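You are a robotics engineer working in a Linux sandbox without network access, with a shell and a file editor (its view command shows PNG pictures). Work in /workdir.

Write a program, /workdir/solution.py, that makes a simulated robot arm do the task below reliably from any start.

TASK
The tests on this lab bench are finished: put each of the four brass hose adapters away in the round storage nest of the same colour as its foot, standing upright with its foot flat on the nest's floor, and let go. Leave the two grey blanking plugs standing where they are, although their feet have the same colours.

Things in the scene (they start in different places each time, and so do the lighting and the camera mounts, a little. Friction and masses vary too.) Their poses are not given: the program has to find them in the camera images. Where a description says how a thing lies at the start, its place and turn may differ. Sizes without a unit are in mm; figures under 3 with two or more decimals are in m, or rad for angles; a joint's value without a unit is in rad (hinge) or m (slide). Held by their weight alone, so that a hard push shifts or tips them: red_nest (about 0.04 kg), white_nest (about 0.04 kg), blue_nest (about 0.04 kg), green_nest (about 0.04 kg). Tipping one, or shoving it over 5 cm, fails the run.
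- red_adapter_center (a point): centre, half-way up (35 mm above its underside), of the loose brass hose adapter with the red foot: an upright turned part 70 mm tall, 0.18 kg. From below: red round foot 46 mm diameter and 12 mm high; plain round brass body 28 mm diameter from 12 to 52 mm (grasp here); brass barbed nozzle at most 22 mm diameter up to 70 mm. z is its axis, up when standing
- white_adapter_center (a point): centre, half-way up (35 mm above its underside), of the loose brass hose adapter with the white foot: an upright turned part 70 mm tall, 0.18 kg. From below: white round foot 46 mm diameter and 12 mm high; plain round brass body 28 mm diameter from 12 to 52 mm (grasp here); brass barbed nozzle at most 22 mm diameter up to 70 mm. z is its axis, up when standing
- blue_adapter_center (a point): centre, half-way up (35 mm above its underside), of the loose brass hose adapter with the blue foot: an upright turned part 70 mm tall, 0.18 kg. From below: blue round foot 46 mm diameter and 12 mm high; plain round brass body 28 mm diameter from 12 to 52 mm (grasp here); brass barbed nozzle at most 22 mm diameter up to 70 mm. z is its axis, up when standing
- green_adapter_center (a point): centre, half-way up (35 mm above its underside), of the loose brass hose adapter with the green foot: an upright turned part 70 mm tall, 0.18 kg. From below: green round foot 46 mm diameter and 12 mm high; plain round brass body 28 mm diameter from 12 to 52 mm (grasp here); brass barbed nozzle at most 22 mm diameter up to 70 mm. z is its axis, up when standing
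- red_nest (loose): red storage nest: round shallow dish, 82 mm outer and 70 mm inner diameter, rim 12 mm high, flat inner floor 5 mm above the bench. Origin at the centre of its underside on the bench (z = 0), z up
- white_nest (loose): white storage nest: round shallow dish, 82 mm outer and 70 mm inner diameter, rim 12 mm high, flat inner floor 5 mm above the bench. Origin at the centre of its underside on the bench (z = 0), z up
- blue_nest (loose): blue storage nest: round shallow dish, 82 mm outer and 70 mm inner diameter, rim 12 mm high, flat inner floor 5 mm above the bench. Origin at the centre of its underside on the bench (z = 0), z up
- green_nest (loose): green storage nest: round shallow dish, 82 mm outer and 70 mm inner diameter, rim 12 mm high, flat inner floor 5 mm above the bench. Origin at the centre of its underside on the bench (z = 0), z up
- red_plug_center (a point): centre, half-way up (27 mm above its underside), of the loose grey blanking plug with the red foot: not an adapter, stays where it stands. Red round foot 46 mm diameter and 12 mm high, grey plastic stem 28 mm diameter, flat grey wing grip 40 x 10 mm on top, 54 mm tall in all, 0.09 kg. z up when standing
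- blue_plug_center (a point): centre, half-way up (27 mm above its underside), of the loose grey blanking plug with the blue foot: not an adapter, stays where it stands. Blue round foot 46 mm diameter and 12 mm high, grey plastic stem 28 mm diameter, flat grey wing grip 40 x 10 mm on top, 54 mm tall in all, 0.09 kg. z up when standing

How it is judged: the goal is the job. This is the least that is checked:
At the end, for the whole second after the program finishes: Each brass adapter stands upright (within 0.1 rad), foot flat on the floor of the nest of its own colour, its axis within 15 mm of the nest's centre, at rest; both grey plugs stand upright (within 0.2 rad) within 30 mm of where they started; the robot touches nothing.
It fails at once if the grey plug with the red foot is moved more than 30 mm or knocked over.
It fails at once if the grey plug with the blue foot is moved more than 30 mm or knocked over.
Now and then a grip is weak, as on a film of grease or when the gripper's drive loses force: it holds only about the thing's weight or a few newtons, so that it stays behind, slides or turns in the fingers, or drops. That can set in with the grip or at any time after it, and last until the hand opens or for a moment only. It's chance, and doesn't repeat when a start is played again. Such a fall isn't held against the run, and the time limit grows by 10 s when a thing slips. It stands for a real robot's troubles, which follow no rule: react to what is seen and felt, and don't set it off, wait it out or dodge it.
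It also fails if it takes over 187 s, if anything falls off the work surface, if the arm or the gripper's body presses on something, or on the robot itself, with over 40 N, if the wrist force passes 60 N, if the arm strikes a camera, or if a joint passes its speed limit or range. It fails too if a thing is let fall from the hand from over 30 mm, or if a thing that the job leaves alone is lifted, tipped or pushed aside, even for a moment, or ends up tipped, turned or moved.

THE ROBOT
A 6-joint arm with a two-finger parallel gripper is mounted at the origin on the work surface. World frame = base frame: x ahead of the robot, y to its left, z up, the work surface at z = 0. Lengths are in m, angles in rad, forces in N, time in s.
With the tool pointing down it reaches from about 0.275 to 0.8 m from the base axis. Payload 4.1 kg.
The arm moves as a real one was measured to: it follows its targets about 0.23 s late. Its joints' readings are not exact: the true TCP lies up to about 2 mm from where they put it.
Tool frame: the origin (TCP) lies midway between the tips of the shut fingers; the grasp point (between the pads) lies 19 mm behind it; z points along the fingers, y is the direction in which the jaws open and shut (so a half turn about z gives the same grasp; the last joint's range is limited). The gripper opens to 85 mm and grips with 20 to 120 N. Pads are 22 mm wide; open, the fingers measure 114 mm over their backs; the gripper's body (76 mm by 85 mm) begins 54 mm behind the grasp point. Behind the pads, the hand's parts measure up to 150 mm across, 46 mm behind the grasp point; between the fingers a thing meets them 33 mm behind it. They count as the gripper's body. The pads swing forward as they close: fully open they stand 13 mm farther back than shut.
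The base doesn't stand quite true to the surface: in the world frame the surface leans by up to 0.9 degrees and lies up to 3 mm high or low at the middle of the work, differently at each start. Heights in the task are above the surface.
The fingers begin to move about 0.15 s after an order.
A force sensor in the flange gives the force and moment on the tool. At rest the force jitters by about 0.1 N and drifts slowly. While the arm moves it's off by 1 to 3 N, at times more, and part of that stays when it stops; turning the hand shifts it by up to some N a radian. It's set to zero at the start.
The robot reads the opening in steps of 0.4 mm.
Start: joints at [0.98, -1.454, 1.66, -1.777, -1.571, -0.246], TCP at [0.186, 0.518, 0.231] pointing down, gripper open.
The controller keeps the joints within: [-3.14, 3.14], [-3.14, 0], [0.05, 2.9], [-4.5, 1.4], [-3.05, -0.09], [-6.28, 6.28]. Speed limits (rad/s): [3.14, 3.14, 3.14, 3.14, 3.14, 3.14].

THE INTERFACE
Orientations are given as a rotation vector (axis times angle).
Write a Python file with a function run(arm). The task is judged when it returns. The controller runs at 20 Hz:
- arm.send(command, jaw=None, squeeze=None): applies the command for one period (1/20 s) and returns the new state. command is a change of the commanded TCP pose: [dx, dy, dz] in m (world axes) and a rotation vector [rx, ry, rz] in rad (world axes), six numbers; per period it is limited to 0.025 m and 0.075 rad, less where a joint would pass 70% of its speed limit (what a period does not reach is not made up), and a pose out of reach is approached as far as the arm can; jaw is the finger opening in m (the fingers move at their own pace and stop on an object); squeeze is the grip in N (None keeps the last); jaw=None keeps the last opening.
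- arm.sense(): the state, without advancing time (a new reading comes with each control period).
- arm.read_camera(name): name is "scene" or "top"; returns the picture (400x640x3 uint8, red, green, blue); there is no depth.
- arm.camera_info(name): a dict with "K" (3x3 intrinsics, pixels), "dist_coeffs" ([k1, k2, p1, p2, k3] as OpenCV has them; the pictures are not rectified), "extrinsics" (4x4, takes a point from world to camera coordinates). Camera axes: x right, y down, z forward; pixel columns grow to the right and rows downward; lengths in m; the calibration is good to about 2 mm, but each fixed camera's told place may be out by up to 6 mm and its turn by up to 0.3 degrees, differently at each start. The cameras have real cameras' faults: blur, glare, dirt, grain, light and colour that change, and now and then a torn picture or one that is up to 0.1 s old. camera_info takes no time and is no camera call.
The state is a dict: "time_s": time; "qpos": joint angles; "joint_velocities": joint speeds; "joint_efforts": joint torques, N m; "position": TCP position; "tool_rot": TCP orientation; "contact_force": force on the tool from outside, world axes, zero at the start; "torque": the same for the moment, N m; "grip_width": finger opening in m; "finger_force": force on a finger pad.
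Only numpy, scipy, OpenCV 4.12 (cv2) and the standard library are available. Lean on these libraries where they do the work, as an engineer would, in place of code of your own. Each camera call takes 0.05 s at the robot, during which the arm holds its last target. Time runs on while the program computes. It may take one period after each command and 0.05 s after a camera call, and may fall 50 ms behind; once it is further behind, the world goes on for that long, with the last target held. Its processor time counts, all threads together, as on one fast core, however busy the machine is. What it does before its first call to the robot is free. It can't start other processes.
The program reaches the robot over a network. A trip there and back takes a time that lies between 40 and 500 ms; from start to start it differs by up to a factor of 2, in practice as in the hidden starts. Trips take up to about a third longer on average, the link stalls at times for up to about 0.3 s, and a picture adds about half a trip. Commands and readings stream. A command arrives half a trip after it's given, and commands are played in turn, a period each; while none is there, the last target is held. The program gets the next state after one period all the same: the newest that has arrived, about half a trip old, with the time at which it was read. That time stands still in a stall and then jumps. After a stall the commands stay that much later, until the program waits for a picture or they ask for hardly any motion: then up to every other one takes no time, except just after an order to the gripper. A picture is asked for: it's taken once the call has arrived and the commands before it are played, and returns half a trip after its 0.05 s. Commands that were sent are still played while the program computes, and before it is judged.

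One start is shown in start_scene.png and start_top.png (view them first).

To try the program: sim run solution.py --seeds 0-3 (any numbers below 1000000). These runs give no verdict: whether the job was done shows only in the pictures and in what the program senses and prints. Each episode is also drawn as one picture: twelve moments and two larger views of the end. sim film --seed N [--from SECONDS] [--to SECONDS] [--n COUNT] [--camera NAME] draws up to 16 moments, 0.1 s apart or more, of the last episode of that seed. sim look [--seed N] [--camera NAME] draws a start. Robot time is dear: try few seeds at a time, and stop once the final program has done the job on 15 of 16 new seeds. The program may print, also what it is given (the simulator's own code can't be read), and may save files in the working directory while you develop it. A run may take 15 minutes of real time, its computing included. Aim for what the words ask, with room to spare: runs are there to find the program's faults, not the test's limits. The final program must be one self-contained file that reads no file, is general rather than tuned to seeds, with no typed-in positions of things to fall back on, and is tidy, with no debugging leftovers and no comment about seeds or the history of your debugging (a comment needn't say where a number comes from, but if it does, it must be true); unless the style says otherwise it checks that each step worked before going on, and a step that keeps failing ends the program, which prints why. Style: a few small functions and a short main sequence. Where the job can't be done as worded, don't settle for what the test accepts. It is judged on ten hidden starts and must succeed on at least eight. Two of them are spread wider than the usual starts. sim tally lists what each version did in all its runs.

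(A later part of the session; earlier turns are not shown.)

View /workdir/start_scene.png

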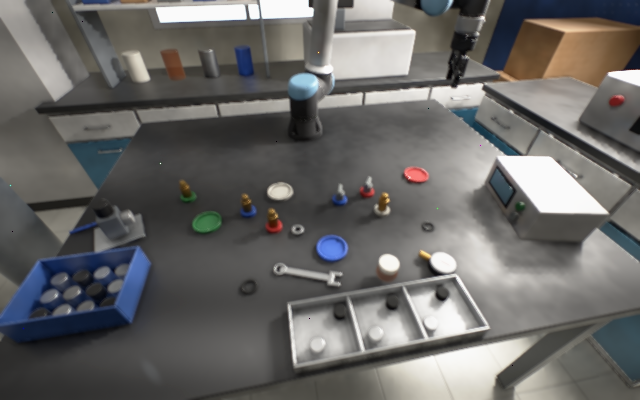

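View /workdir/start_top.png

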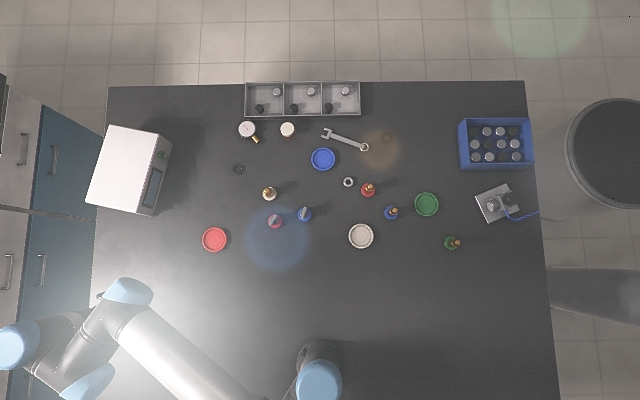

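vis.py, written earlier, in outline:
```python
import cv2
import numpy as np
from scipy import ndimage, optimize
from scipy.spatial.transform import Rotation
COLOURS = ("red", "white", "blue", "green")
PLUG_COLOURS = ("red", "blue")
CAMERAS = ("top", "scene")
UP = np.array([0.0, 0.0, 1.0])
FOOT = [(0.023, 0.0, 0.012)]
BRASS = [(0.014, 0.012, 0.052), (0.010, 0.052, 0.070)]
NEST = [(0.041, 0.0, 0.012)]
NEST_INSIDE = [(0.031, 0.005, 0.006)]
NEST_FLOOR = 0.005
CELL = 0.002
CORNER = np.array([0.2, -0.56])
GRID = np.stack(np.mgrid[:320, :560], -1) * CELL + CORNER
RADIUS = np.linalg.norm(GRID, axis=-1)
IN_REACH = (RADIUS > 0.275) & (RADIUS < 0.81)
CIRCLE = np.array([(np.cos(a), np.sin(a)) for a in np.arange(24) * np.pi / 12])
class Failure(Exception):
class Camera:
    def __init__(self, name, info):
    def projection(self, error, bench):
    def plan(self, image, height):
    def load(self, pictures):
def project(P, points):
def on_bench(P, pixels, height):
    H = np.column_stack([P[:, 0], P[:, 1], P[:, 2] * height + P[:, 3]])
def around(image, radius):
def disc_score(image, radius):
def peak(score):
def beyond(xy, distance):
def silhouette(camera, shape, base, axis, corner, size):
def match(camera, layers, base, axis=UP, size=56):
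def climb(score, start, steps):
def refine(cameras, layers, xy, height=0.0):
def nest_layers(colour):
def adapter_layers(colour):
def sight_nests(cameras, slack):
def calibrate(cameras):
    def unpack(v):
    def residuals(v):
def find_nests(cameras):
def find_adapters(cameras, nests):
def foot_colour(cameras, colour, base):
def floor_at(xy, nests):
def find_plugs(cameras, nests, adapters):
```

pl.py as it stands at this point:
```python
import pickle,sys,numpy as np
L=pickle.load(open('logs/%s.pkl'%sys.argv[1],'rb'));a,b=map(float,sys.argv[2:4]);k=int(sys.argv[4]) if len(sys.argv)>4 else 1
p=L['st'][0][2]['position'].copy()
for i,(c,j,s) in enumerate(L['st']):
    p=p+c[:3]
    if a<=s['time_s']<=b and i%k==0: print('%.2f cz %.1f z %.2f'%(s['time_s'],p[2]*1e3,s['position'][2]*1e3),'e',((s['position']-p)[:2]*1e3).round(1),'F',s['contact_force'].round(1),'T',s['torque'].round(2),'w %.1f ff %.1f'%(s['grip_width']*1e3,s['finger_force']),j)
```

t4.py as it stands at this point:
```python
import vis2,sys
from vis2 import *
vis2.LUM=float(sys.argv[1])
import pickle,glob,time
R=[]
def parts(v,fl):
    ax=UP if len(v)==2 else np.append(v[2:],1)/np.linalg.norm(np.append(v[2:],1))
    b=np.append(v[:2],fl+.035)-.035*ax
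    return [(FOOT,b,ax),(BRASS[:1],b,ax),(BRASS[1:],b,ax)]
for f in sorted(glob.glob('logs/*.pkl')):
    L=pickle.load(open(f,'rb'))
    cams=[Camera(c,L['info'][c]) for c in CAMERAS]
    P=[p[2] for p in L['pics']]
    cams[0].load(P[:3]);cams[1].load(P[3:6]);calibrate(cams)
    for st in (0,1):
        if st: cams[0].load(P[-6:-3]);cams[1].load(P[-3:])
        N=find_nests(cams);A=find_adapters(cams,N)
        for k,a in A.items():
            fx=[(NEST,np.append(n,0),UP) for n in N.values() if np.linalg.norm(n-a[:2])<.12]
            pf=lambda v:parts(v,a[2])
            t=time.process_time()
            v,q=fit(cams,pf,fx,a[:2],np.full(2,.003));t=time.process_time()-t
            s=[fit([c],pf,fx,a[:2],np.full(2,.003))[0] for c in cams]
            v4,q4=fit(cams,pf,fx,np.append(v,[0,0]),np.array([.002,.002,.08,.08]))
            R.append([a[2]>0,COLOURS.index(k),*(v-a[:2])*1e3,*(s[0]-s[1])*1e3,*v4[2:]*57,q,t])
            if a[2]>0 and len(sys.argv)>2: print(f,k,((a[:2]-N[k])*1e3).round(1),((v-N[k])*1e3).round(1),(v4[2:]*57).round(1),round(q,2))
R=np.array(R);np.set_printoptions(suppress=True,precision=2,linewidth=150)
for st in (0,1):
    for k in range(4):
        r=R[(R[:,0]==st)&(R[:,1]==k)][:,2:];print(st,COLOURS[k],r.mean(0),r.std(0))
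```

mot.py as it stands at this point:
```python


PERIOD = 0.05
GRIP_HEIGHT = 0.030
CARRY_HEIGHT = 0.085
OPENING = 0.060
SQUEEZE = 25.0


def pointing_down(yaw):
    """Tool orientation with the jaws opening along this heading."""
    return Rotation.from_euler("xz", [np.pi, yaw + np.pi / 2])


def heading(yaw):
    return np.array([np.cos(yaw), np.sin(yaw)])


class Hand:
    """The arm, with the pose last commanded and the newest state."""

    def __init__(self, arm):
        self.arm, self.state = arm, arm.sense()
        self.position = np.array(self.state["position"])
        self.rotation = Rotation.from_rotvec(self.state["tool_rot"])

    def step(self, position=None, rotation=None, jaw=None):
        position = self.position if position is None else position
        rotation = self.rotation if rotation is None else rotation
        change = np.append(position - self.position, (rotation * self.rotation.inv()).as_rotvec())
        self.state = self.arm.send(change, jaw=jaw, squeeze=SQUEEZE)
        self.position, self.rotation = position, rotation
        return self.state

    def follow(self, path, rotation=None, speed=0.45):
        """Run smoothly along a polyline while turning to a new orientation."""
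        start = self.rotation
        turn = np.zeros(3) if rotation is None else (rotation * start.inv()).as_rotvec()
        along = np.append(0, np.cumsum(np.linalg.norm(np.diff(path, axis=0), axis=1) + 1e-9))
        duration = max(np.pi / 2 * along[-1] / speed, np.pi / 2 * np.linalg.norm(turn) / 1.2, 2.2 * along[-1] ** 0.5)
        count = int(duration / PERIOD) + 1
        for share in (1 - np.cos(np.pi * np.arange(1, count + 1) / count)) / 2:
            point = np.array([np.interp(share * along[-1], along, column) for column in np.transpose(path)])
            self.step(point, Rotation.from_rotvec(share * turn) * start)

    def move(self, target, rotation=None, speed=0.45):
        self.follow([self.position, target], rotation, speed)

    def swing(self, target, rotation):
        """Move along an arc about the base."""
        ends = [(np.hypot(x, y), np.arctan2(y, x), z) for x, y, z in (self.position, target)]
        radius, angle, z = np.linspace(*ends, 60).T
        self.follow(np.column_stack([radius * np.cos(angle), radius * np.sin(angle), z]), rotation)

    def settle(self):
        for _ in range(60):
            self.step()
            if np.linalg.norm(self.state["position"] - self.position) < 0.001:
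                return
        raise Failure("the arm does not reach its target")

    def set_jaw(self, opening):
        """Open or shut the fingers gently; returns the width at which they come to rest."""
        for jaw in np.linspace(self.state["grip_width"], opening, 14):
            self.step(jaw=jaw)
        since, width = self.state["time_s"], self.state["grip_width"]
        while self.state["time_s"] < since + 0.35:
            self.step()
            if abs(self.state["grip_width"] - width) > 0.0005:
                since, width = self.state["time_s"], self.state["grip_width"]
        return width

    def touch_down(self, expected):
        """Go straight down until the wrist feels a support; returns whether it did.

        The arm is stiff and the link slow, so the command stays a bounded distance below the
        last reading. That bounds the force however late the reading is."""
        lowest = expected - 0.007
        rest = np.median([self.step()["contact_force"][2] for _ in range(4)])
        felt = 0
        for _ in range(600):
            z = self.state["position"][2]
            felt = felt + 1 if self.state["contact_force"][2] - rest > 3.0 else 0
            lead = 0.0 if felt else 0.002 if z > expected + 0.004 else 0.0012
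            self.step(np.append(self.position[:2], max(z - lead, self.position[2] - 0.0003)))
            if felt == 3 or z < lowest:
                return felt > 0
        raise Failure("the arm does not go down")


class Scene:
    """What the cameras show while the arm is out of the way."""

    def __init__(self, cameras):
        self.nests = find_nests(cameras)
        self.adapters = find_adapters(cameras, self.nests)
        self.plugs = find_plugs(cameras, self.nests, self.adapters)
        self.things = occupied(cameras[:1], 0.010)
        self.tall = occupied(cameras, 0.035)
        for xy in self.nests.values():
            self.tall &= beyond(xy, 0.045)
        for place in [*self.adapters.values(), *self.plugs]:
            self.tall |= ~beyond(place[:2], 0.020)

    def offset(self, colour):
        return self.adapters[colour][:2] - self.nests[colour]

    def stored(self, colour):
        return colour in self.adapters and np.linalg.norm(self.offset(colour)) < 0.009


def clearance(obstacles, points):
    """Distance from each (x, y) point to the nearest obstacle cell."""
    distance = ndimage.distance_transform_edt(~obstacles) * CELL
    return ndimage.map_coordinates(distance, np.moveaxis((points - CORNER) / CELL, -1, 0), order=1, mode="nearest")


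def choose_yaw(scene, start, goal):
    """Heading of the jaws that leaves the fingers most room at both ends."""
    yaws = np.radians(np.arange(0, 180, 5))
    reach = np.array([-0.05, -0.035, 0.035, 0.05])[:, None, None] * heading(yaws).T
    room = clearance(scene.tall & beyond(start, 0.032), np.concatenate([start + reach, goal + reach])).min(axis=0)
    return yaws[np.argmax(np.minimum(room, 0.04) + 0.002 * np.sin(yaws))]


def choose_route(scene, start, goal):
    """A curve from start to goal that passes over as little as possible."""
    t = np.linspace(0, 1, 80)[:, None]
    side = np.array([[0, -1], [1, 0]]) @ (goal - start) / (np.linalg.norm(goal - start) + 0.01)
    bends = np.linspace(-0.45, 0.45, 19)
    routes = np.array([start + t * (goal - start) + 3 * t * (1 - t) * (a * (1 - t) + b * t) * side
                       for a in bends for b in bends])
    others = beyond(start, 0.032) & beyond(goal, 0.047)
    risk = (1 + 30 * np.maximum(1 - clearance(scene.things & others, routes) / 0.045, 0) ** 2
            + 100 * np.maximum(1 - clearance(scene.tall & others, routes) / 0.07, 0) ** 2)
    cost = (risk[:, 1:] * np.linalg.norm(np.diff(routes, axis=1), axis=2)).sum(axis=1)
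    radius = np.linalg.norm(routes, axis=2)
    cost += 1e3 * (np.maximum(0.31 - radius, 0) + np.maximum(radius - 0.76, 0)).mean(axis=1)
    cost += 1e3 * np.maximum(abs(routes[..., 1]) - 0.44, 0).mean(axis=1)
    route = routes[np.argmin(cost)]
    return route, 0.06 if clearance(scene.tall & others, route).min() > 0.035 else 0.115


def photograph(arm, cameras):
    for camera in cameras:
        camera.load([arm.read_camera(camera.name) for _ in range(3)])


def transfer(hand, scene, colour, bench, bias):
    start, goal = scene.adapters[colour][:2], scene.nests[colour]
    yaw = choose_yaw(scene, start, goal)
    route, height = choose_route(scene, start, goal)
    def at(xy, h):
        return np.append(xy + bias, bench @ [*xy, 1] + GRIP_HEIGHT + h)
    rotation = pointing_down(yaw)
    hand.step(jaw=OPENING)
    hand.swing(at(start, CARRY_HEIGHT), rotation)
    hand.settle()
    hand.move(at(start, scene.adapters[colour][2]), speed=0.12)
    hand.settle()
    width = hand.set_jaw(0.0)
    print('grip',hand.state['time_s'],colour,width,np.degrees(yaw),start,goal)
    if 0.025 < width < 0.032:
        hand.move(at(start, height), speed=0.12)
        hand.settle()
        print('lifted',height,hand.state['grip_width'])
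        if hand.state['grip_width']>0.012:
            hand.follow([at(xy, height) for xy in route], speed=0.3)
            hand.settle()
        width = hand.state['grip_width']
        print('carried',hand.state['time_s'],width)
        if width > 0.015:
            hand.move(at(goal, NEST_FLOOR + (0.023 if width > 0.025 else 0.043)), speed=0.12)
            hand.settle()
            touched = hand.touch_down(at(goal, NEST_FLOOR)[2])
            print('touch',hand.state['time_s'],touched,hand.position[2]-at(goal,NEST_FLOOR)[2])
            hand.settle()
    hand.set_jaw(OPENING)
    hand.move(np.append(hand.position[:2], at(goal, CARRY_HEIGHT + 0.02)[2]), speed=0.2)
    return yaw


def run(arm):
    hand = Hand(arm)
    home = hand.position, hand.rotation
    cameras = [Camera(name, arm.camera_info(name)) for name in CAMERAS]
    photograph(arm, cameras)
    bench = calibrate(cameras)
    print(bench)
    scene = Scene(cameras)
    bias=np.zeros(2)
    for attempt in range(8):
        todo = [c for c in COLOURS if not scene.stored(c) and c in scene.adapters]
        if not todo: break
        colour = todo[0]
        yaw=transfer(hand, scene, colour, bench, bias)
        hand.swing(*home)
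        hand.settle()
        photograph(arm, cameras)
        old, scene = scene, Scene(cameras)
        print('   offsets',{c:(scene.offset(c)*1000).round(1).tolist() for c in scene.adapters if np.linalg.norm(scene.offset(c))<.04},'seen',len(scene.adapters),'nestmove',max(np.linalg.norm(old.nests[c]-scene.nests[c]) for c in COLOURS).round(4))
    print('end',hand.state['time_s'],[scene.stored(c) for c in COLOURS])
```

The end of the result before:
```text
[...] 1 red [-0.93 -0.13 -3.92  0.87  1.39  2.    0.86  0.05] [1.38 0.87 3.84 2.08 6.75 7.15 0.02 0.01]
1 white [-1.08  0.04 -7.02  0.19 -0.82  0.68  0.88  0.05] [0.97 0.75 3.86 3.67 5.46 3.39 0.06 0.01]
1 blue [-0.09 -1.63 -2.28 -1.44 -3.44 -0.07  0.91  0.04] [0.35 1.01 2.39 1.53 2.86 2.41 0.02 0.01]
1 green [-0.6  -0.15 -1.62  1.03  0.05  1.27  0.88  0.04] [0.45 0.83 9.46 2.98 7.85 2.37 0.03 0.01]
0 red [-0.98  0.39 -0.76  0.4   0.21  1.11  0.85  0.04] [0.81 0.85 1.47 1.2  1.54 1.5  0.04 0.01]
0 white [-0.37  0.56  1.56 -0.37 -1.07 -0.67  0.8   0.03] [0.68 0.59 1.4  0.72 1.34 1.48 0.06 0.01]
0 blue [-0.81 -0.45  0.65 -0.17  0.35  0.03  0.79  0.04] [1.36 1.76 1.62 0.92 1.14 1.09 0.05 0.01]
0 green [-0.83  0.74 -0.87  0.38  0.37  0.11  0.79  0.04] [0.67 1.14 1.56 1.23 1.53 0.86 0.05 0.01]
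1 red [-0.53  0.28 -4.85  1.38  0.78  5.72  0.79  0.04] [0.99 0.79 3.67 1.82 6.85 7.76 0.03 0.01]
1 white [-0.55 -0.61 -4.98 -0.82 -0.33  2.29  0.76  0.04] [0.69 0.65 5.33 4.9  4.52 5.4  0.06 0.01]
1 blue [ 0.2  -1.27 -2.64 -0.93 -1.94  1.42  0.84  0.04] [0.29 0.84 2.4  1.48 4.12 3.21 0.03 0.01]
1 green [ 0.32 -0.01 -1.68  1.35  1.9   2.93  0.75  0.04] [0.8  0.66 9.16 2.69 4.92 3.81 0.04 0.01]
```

```bash
cd /workdir; cat > t5.py <<'E'
from vis import *
import pickle,glob,time
R=[];S=[]
for f in sorted(glob.glob('logs/*.pkl')):
    L=pickle.load(open(f,'rb'))
    cams=[Camera(c,L['info'][c]) for c in CAMERAS]
    P=[p[2] for p in L['pics']]
    cams[0].load(P[:3]);cams[1].load(P[3:6]);calibrate(cams)
    cams[0].load(P[-6:-3]);cams[1].load(P[-3:])
    N=find_nests(cams);A=find_adapters(cams,N)
    out=[]
    for hs in ((.025,.04,.06),(.04,.05,.062)):
        col=1
        for c in cams:
            for h in hs: col=col*cv2.blur(c.plan(c.maps['brass'],h),(5,5))**(1/6)
        o=[]
        for i in range(5):
            xy,s=peak(col);col=col*beyond(xy,.035);o.append(s)
        out.append(np.round(o[3:],2))
    print(f,out,[round(refine(cams,[('brass',BRASS)],a[:2],a[2])[1],2).item() for a in A.values()],[min(round(float(match(c,nest_layers(k),np.append(N[k],0))),2) for k in N) for c in cams])
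    for k,a in A.items():
        if a[2]>0: R.append([COLOURS.index(k),*np.concatenate([refine(cc,[('brass',BRASS)],a[:2],a[2])[0]-N[k] for cc in (cams,cams[:1],cams[1:])])*1e3])
R=np.array(R);np.set_printoptions(suppress=True,precision=1,linewidth=150)
for k in range(4):
    r=R[R[:,0]==k][:,1:];print(COLOURS[k],r.mean(0),r.std(0))
E
OMP_NUM_THREADS=1 python3 t5.py
python3 - <<'E'
s=open('/workdir/mot.py').read()
s=s.replace('''            hand.follow([at(xy, height) for xy in route], speed=0.3)
''','''            o=hand.step; cnt=[0]; n0=int(RNG.integers(4,14))
            def st(p=None,r=None,jaw=None):
                cnt[0]+=1
                return o(p,r,jaw=(0.031 if cnt[0]==n0 else 0.0 if cnt[0]==n0+KEEP[0] else jaw))
            KEEP.append(KEEP.pop(0))
            hand.step=st
            hand.follow([at(xy, height) for xy in route], speed=0.3)
            hand.step=o
            print('forced',KEEP[0])
''').replace('range(8)','range(7)').replace("colour = todo[0]","colour = max(todo,key=lambda c:np.linalg.norm(scene.offset(c))); print({c:scene.adapters[c].round(3).tolist() for c in scene.adapters})")
open('/workdir/exp.py','w').write(open('/workdir/vis.py').read()+s+'\nRNG=np.random.default_rng(0);KEEP=[2,3,5,2,3,4]\n'+open('/workdir/wrap.py').read().replace("'r%06d'","'x%06d'"))
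E
sim run exp.py --seeds 12-13
```

```text
logs/r003668.pkl [array([0.5 , 0.15], dtype=float32), array([0.68, 0.18], dtype=float32)] [0.93, 0.92, 0.72, 0.87] [0.94, 0.77]
logs/r003942.pkl [array([0.43, 0.23], dtype=float32), array([0.58, 0.27], dtype=float32)] [0.94, 0.93, 0.7, 0.86] [0.91, 0.81]
logs/r007790.pkl [array([0.5 , 0.15], dtype=float32), array([0.64, 0.21], dtype=float32)] [0.93, 0.91, 0.72, 0.79] [0.89, 0.82]
logs/r014322.pkl [array([0.54, 0.2 ], dtype=float32), array([0.7 , 0.25], dtype=float32)] [0.92, 0.92, 0.73, 0.89] [0.94, 0.8]
logs/r015423.pkl [array([0.51, 0.19], dtype=float32), array([0.64, 0.28], dtype=float32)] [0.95, 0.97, 0.73, 0.83] [0.94, 0.79]
logs/r018115.pkl [array([0.65, 0.15], dtype=float32), array([0.77, 0.18], dtype=float32)] [0.93, 0.94, 0.73, 0.87] [0.93, 0.78]
logs/r019446.pkl [array([0.45, 0.11], dtype=float32), array([0.6 , 0.14], dtype=float32)] [0.91, 0.92, 0.71, 0.79] [0.94, 0.79]
logs/r025511.pkl [array([0.57, 0.17], dtype=float32), array([0.69, 0.19], dtype=float32)] [0.86, 0.95, 0.75, 0.87] [0.93, 0.79]
logs/r035811.pkl [array([0.68, 0.16], dtype=float32), array([0.78, 0.2 ], dtype=float32)] [0.93, 0.96, 0.8, 0.94] [0.94, 0.79]
logs/r037580.pkl [array([0.59, 0.18], dtype=float32), array([0.69, 0.21], dtype=float32)] [0.85, 0.86, 0.66, 0.82] [0.94, -0.16]
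logs/r044830.pkl [array([0.61, 0.11], dtype=float32), array([0.67, 0.1 ], dtype=float32)] [0.93, 0.96, 0.78, 0.87] [0.96, 0.82]
logs/r048788.pkl [array([0.53, 0.14], dtype=float32), array([0.66, 0.17], dtype=float32)] [0.93, 0.89, 0.73, 0.87] [0.91, 0.77]
red [ 0.   0.6  0.5  0.4 -1.2  0.7] [1.  1.6 1.1 1.7 1.5 2. ]
white [-0.2  0.2 -1.1  0.1  2.7 -0.5] [1.4 1.8 1.6 2.3 2.  2.4]
blue [ -2.1   1.    0.7   0.4 -12.    5.3] [1.8 1.4 1.9 1.6 3.1 2.3]
green [-0.6  0.2  0.8 -0.6 -7.2  1.8] [1.8 1.9 1.7 2.2 3.8 3.4]
seed 12: ran (133.24 s, 9.45 s of it while the program computed)
  peaks (forces smoothed over 0.04 s; joint_speed as a share of its limit): {'wrist_N': 3.94, 'joint_speed': 0.64}
  printed:
    LOG x028010
    [ 0.00807418 -0.00680483 -0.00469058]
    {'red': [0.581, -0.073, 0.0], 'white': [0.461, 0.094, 0.0], 'blue': [0.552, -0.291, 0.0], 'green': [0.511, 0.004, 0.0]}
    grip 11.425 blue 0.027548 90.0 [ 0.55227148 -0.29130078] [0.65476334 0.09409906]
    lifted 0.115 0.02716
    forced 3
    carried 16.4833 0.0
       offsets {} seen 4 nestmove 0.0002
    {'red': [0.581, -0.073, 0.0], 'white': [0.461, 0.095, 0.0], 'blue': [0.516, -0.237, 0.0], 'green': [0.512, 0.005, 0.0]}
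    grip 31.7833 blue 0.02716 90.0 [ 0.51620935 -0.2369231 ] [0.65474501 0.09404053]
    lifted 0.115 0.02716
    forced 5
    carried 36.6333 0.0
       offsets {} seen 3 nestmove 0.0002
    {'red': [0.581, -0.073, 0.0], 'white': [0.461, 0.094, 0.0], 'green': [0.511, 0.005, 0.0]}
    grip 50.6667 green 0.02716 40.0 [0.51144922 0.00471094] [0.36685807 0.28838988]
    lifted 0.06 0.02716
    forced 2
    carried 54.8167 0.0
       offsets {} seen 3 nestmove 0.0002
    {'red': [0.581, -0.073, 0.0], 'white': [0.462, 0.095, 0.0], 'green': [0.479, 0.014, 0.0]}
    grip 67.775 green 0.027548 35.0 [0.47949451 0.01448315] [0.36691606 0.28833722]
    lifted 0.06 0.02716
    forced 3
    carried 72.025 0.0
       offsets {} seen 2 nestmove 0.0001
    {'red': [0.58, -0.073, 0.0], 'white': [0.461, 0.095, 0.0]}
    grip 84.65 white 0.02716 59.99999999999999 [0.46128394 0.09462537] [ 0.43116675 -0.11098566]
    lifted 0.06 0.02716
    forced 4
    carried 88.1583 0.0
       offsets {} seen 2 nestmove 0.0001
    {'red': [0.581, -0.073, 0.0], 'white': [0.429, 0.086, 0.0]}
    grip 102.6083 white 0.02716 90.0 [0.42886871 0.08608011] [ 0.43116668 -0.11098496]
    lifted 0.06 0.02716
    forced 2
    carried 105.8083 0.0
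       offsets {} seen 2 nestmove 0.0002
    {'red': [0.581, -0.073, 0.0], 'white': [0.416, 0.083, 0.0]}
    grip 120.125 white 0.02716 90.0 [0.41596857 0.08274866] [ 0.43116676 -0.11098575]
    lifted 0.06 0.02716
    forced 3
    carried 123.2583 0.0
       offsets {} seen 2 nestmove 0.0002
    end 128.5833 [np.False_, np.False_, False, False]
seed 13: ran (84.68 s, 6.08 s of it while the program computed)
  peaks (forces smoothed over 0.04 s; joint_speed as a share of its limit): {'wrist_N': 3.87, 'joint_speed': 0.61}
  printed:
    LOG x010408
    [-0.00262404  0.00336414  0.00211031]
    {'red': [0.426, 0.142, 0.0], 'white': [0.5, 0.052, 0.0], 'blue': [0.511, 0.128, 0.0], 'green': [0.454, -0.328, 0.0]}
    grip 10.7083 blue 0.02716 130.0 [0.51078027 0.12777686] [ 0.60068848 -0.27471917]
    lifted 0.06 0.02716
    forced 3
    carried 15.3083 0.0
       offsets {} seen 3 nestmove 0.0003
    {'red': [0.427, 0.142, 0.0], 'white': [0.501, 0.052, 0.0], 'green': [0.454, -0.328, 0.0]}
    grip 32.5417 green 0.02716 110.0 [ 0.45443262 -0.32830664] [0.66470625 0.01133956]
    lifted 0.06 0.02716
    forced 5
    carried 37.575 0.0
       offsets {} seen 2 nestmove 0.0003
    {'red': [0.427, 0.141, 0.0], 'white': [0.501, 0.051, 0.0]}
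    grip 53.5417 red 0.027548 119.99999999999999 [0.42708191 0.1413913 ] [ 0.49844686 -0.14041273]
    lifted 0.06 0.02716
    forced 2
    carried 57.2 0.0
       offsets {} seen 1 nestmove 0.0003
    {'white': [0.5, 0.052, 0.0]}
    grip 72.1333 white 0.02716 20.0 [0.50031079 0.05170081] [0.53913368 0.27913534]
    lifted 0.06 0.02716
    forced 3
    carried 75.7917 0.0
       offsets {} seen 0 nestmove 0.0003
    end 80.0417 [False, False, False, False]
seed 12 drawn, picture: /workdir/pics/film_45_12.png
seed 13 drawn, picture: /workdir/pics/film_45_13.png
2 run
```

View /workdir/pics/film_45_12.png

View /workdir/pics/film_45_13.png

```bash
cd /workdir; python3 pl.py x010408 12.3 13.8 1; python3 pl.py x010408 55.2 56.5 1; sim film --seed 13 --from 55.2 --to 56.7 --n 16; sim tally
```

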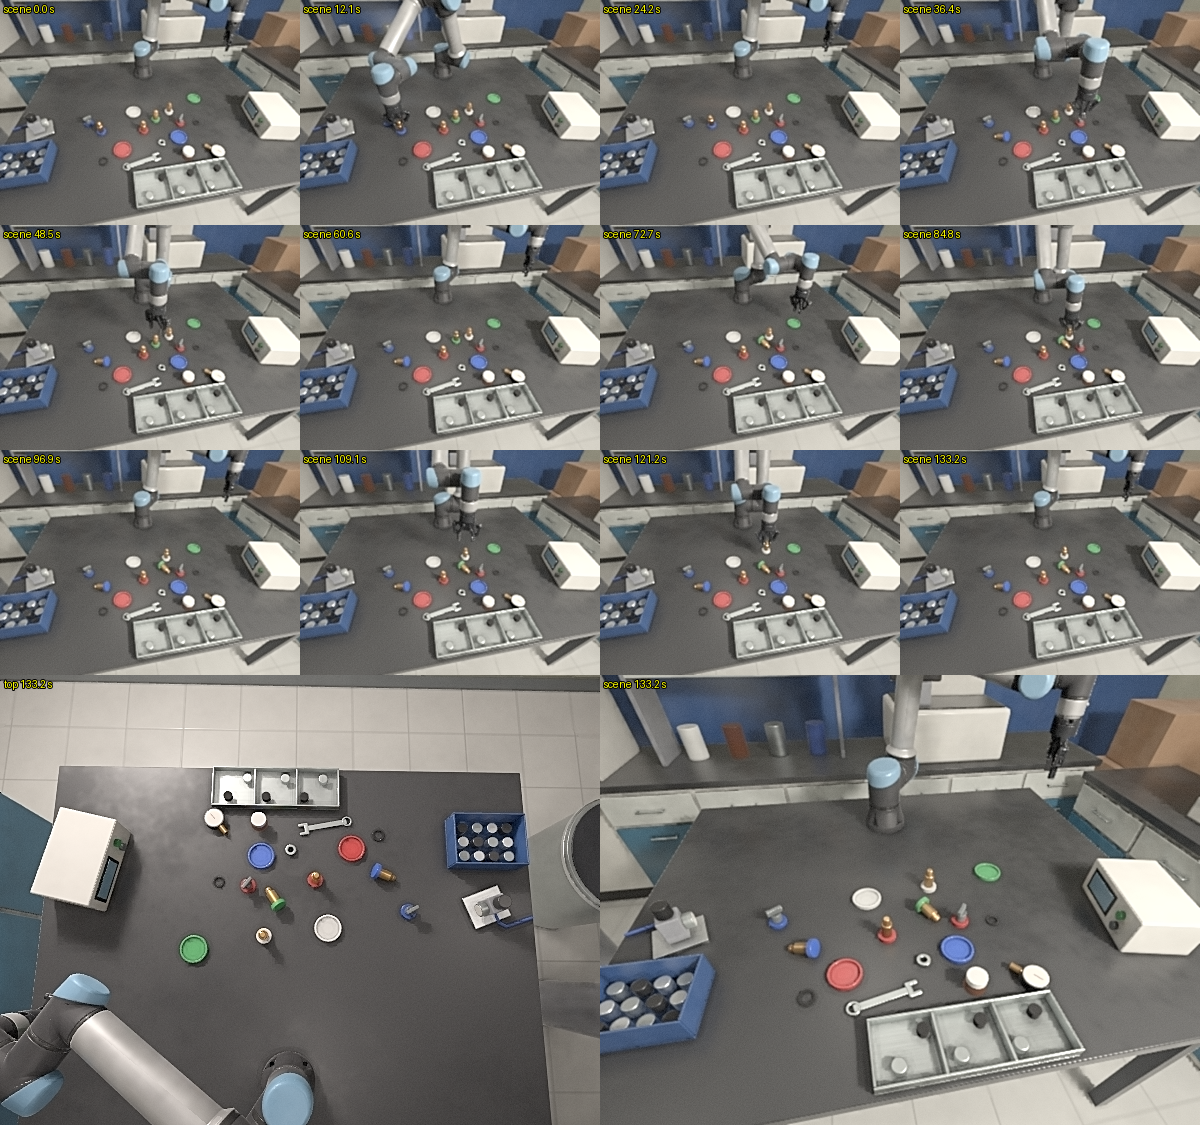

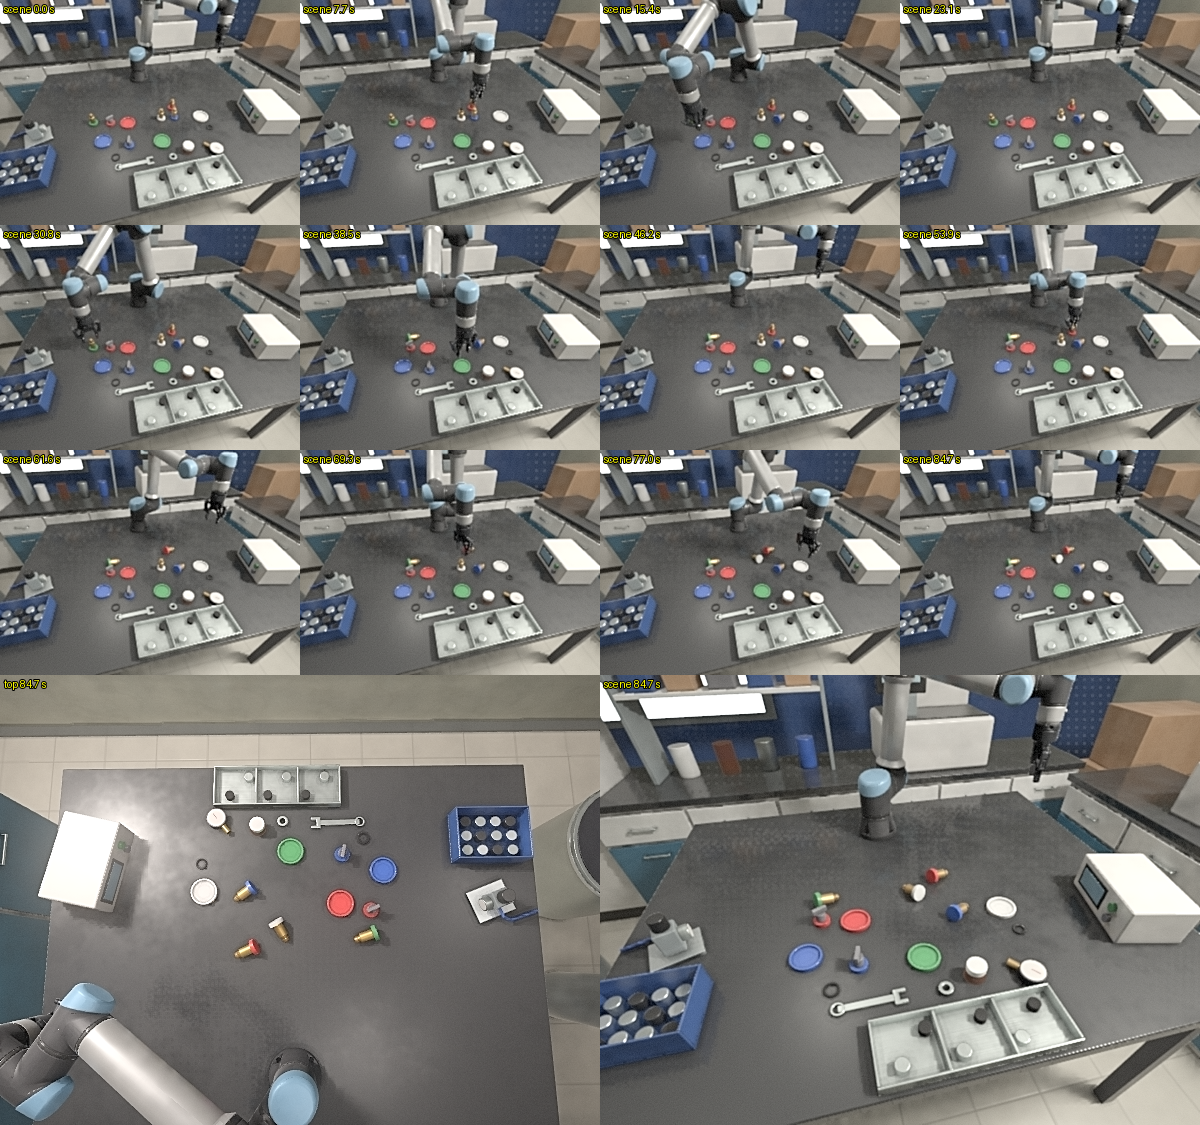

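```text
12.31 cz 91.2 z 90.93 e [-4.   1.7] F [ 3.4 -1.2 -2. ] T [-0.   0.  -0.1] w 27.2 ff 25.1 None
12.36 cz 91.2 z 90.93 e [-7.1  3. ] F [ 3.6 -1.3 -2.4] T [-0.    0.01 -0.1 ] w 27.2 ff 25.1 None
12.39 cz 91.2 z 90.98 e [-10.9   4.8] F [ 3.6 -1.2 -2.3] T [ 0.   0.  -0.1] w 27.2 ff 25.1 None
12.45 cz 91.2 z 91.00 e [-15.5   6.9] F [ 3.4 -1.1 -2.4] T [ 0.   0.  -0.1] w 27.2 ff 25.1 None
12.51 cz 91.1 z 91.02 e [-20.8   9.6] F [ 3.6 -1.3 -2.3] T [ 0.02  0.01 -0.11] w 27.2 ff 25.1 None
12.56 cz 91.1 z 91.05 e [-26.5  12.8] F [ 3.6 -1.1 -2.4] T [ 0.02  0.03 -0.1 ] w 27.2 ff 25.1 None
12.61 cz 91.1 z 91.02 e [-32.5  16.4] F [ 3.3 -1.2 -2.5] T [ 0.03  0.05 -0.11] w 27.2 ff 25.1 None
12.64 cz 91.1 z 91.04 e [-39.   20.6] F [ 3.5 -1.3 -2.5] T [ 0.03  0.05 -0.11] w 27.2 ff 25.1 None
12.71 cz 91.0 z 91.05 e [-44.3  25.1] F [ 3.1 -0.9 -1.9] T [ 0.04  0.05 -0.09] w 27.2 ff 25.1 None
12.74 cz 91.0 z 91.02 e [-50.5  30.7] F [ 3.  -0.7 -1.9] T [ 0.04  0.06 -0.1 ] w 27.2 ff 25.1 0.031
12.81 cz 90.9 z 91.06 e [-54.1  36.2] F [ 3.  -0.2 -1.7] T [ 0.05  0.04 -0.1 ] w 27.2 ff 25.1 None
12.86 cz 90.9 z 91.07 e [-57.8  42.8] F [ 3.9 -0.7 -1.4] T [ 0.06  0.04 -0.1 ] w 27.2 ff 25.1 None
12.91 cz 90.8 z 91.06 e [-60.   50.1] F [ 3.7 -1.1 -2.2] T [ 0.06  0.04 -0.09] w 27.2 ff 25.1 0.0
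12.96 cz 90.8 z 91.08 e [-60.7  58.2] F [ 3.3  0.6 -1.3] T [ 0.06  0.04 -0.1 ] w 27.2 ff 25.1 None
12.99 cz 90.7 z 91.08 e [-61.6  68. ] F [ 3.3 -0.1 -1.7] T [ 0.06  0.05 -0.1 ] w 27.2 ff 25.1 None
13.05 cz 90.7 z 91.08 e [-57.5  76.4] F [ 3.  -1.8 -1.3] T [ 0.07  0.03 -0.1 ] w 27.2 ff 25.1 None
13.11 cz 90.6 z 91.04 e [-51.4  84.5] F [ 3.2 -2.1  0.4] T [ 0.06  0.05 -0.1 ] w 28.3 ff 0.0 None
13.16 cz 90.6 z 91.15 e [-44.5  92.9] F [ 3.3 -1.5  0.2] T [ 0.06 -0.   -0.1 ] w 31.0 ff 0.0 None
13.18 cz 90.5 z 91.16 e [-40. 104.] F [ 3.2 -1.4  0. ] T [ 0.08  0.   -0.1 ] w 31.0 ff 0.0 None
13.26 cz 90.5 z 91.11 e [-27.4 107.5] F [ 3.5 -0.1  1.1] T [ 0.07 -0.03 -0.1 ] w 29.5 ff 0.0 None
13.29 cz 90.4 z 91.07 e [-20.1 116.3] F [ 3.6 -0.4  0.8] T [ 0.07 -0.04 -0.1 ] w 25.2 ff 0.0 None
13.35 cz 90.4 z 90.98 e [ -9.6 119.7] F [ 3.  -0.3  0.4] T [ 0.07 -0.06 -0.1 ] w 16.3 ff 0.0 None
13.40 cz 90.4 z 90.87 e [ -0.5 123.4] F [ 4.1 -1.7 -0.2] T [ 0.07 -0.08 -0.1 ] w 8.9 ff 0.0 None
13.46 cz 90.3 z 90.77 e [  8.4 124. ] F [ 3.9 -1.4 -1.9] T [ 0.05 -0.08 -0.1 ] w 0.8 ff 0.0 None
13.49 cz 90.3 z 90.81 e [ 14.6 129.9] F [ 3.1 -0.5 -0. ] T [ 0.05 -0.08 -0.1 ] w 0.0 ff 0.0 None
13.51 cz 90.3 z 90.74 e [ 19.5 139.6] F [ 2.7 -2.   0.1] T [ 0.04 -0.09 -0.1 ] w 0.0 ff 0.0 None
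13.51 cz 90.2 z 90.74 e [ 23.3 153.3] F [ 2.7 -2.   0.1] T [ 0.04 -0.09 -0.1 ] w 0.0 ff 0.0 None
13.51 cz 90.2 z 90.74 e [ 26.8 166.9] F [ 2.7 -2.   0.1] T [ 0.04 -0.09 -0.1 ] w 0.0 ff 0.0 None
13.51 cz 90.2 z 90.74 e [ 29.7 180.3] F [ 2.7 -2.   0.1] T [ 0.04 -0.09 -0.1 ] w 0.0 ff 0.0 None
13.76 cz 90.1 z 90.38 e [ 30.3 124.7] F [ 5.1 -2.1  1.6] T [-0.1  -0.02 -0.1 ] w 0.0 ff 0.0 None
55.20 cz 91.5 z 91.28 e [ 7.9 15.1] F [ 3.4 -1.7 -2.3] T [ 0.    0.01 -0.09] w 27.2 ff 24.8 None
55.24 cz 91.5 z 91.30 e [11.  21.8] F [ 3.4 -1.6 -2.1] T [ 0.01 -0.   -0.1 ] w 27.2 ff 24.8 None
55.28 cz 91.4 z 91.32 e [14.1 29.7] F [ 3.5 -1.7 -2.2] T [ 0.02 -0.   -0.1 ] w 27.2 ff 24.8 None
55.35 cz 91.4 z 91.32 e [16.7 38.5] F [ 3.7 -1.9 -2.1] T [ 0.05 -0.03 -0.11] w 27.2 ff 24.8 None
55.40 cz 91.4 z 91.34 e [18.8 47.9] F [ 3.8 -1.3 -2.2] T [ 0.07 -0.03 -0.1 ] w 27.2 ff 24.8 0.031
55.45 cz 91.3 z 91.28 e [19.5 57.8] F [ 3.4 -1.3 -1.7] T [ 0.08 -0.04 -0.1 ] w 27.2 ff 24.8 None
55.50 cz 91.3 z 91.32 e [18.9 67.7] F [ 3.3 -0.9 -1.8] T [ 0.09 -0.05 -0.09] w 27.2 ff 24.8 0.0
55.54 cz 91.3 z 91.33 e [16.8 77.9] F [ 4.3 -0.5 -2.1] T [ 0.1  -0.04 -0.09] w 27.2 ff 24.8 None
55.60 cz 91.2 z 91.36 e [12.2 86.1] F [ 3.8  0.1 -1.8] T [ 0.11 -0.03 -0.08] w 27.2 ff 24.8 None
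55.65 cz 91.2 z 91.37 e [ 6.3 94.1] F [ 4.2 -0.2 -2.3] T [ 0.11 -0.01 -0.08] w 27.2 ff 24.8 None
55.69 cz 91.1 z 91.41 e [ -0.6 102. ] F [ 4.4 -0.7 -2. ] T [ 0.1   0.   -0.09] w 27.2 ff 24.8 None
55.74 cz 91.0 z 91.37 e [ -9.1 107.5] F [ 3.2 -0.5 -1.8] T [ 0.1   0.03 -0.08] w 27.5 ff 10.1 None
55.79 cz 91.0 z 91.46 e [-17.8 111.6] F [4.3 0.1 1.5] T [ 0.06  0.02 -0.09] w 31.0 ff 0.0 None
55.85 cz 90.9 z 91.48 e [-26.9 112.6] F [ 4.2 -1.8  0.8] T [ 0.06  0.05 -0.09] w 29.5 ff 0.0 None
55.90 cz 90.9 z 91.45 e [-35.1 114. ] F [ 3.4 -0.2 -1. ] T [ 0.04  0.07 -0.09] w 22.5 ff 0.0 None
55.93 cz 90.8 z 91.41 e [-42.5 118.1] F [ 2.7 -0.8 -0.1] T [ 0.04  0.05 -0.09] w 17.8 ff 0.0 None
55.98 cz 90.7 z 91.42 e [-49.  119.6] F [ 2.3 -1.   0.2] T [ 0.02  0.07 -0.1 ] w 11.6 ff 0.0 None
56.04 cz 90.7 z 91.24 e [-53.2 114.1] F [ 2.8 -2.3  1.6] T [ 0.02  0.06 -0.08] w 1.6 ff 0.0 None
56.10 cz 90.6 z 91.23 e [-55.5 109.9] F [ 2.5 -3.3  1.1] T [ 0.    0.07 -0.08] w 0.0 ff 0.0 None
56.14 cz 90.6 z 91.24 e [-57.4 109.3] F [ 2.  -2.1 -1. ] T [ 0.01  0.05 -0.08] w 0.0 ff 0.0 None
56.18 cz 90.5 z 91.25 e [-58.1 108. ] F [ 2.7 -2.3  0.4] T [-0.    0.04 -0.08] w 0.0 ff 0.0 None
56.24 cz 90.5 z 91.26 e [-55.4 102. ] F [ 2.8 -1.3 -0.1] T [-0.01  0.03 -0.08] w 0.0 ff 0.0 None
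56.30 cz 90.5 z 91.27 e [-51.3  95.4] F [ 3.8 -1.8 -1.4] T [-0.01  0.01 -0.09] w 0.0 ff 0.0 None
56.35 cz 90.4 z 91.28 e [-47.2  90.1] F [ 2.1 -1.7 -0. ] T [-0.02 -0.01 -0.09] w 0.0 ff 0.0 None
56.38 cz 90.4 z 91.27 e [-44.8  88. ] F [ 2.5 -1.6 -0.3] T [-0.02 -0.01 -0.08] w 0.0 ff 0.0 None
56.44 cz 90.4 z 91.25 e [-38.4  79.1] F [ 3.6 -1.6  0.4] T [-0.02 -0.03 -0.09] w 0.0 ff 0.0 None
56.50 cz 90.4 z 91.15 e [-32.1  69.6] F [ 3.1 -1.2  0.9] T [-0.04 -0.03 -0.08] w 0.0 ff 0.0 None
picture: /workdir/pics/part_0_13.png
version 1, grab.py: 1 runs, on seeds 0; peak wrist force 0 N, highest fall 0 mm, largest shift of a thing to be left alone 0 mm
version 2, grab.py: 15 runs, on seeds 1-15; peak wrist force 0 N, highest fall 0 mm, largest shift of a thing to be left alone 0 mm
version 3, grab.py: 15 runs, on seeds 16-30; peak wrist force 0 N, highest fall 0 mm, largest shift of a thing to be left alone 0 mm
version 4, dev.py: 4 runs, on seeds 0-3; peak wrist force 60 N, highest fall 0 mm, largest shift of a thing to be left alone 0 mm
version 5, dev.py: 8 runs, on seeds 4-11; peak wrist force 16 N, highest fall 0 mm, largest shift of a thing to be left alone 0 mm
version 6, exp.py: 2 runs, on seeds 12-13; peak wrist force 4 N, highest fall 92 mm, largest shift of a thing to be left alone 0 mm
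The program as it stands hasn't run.
```

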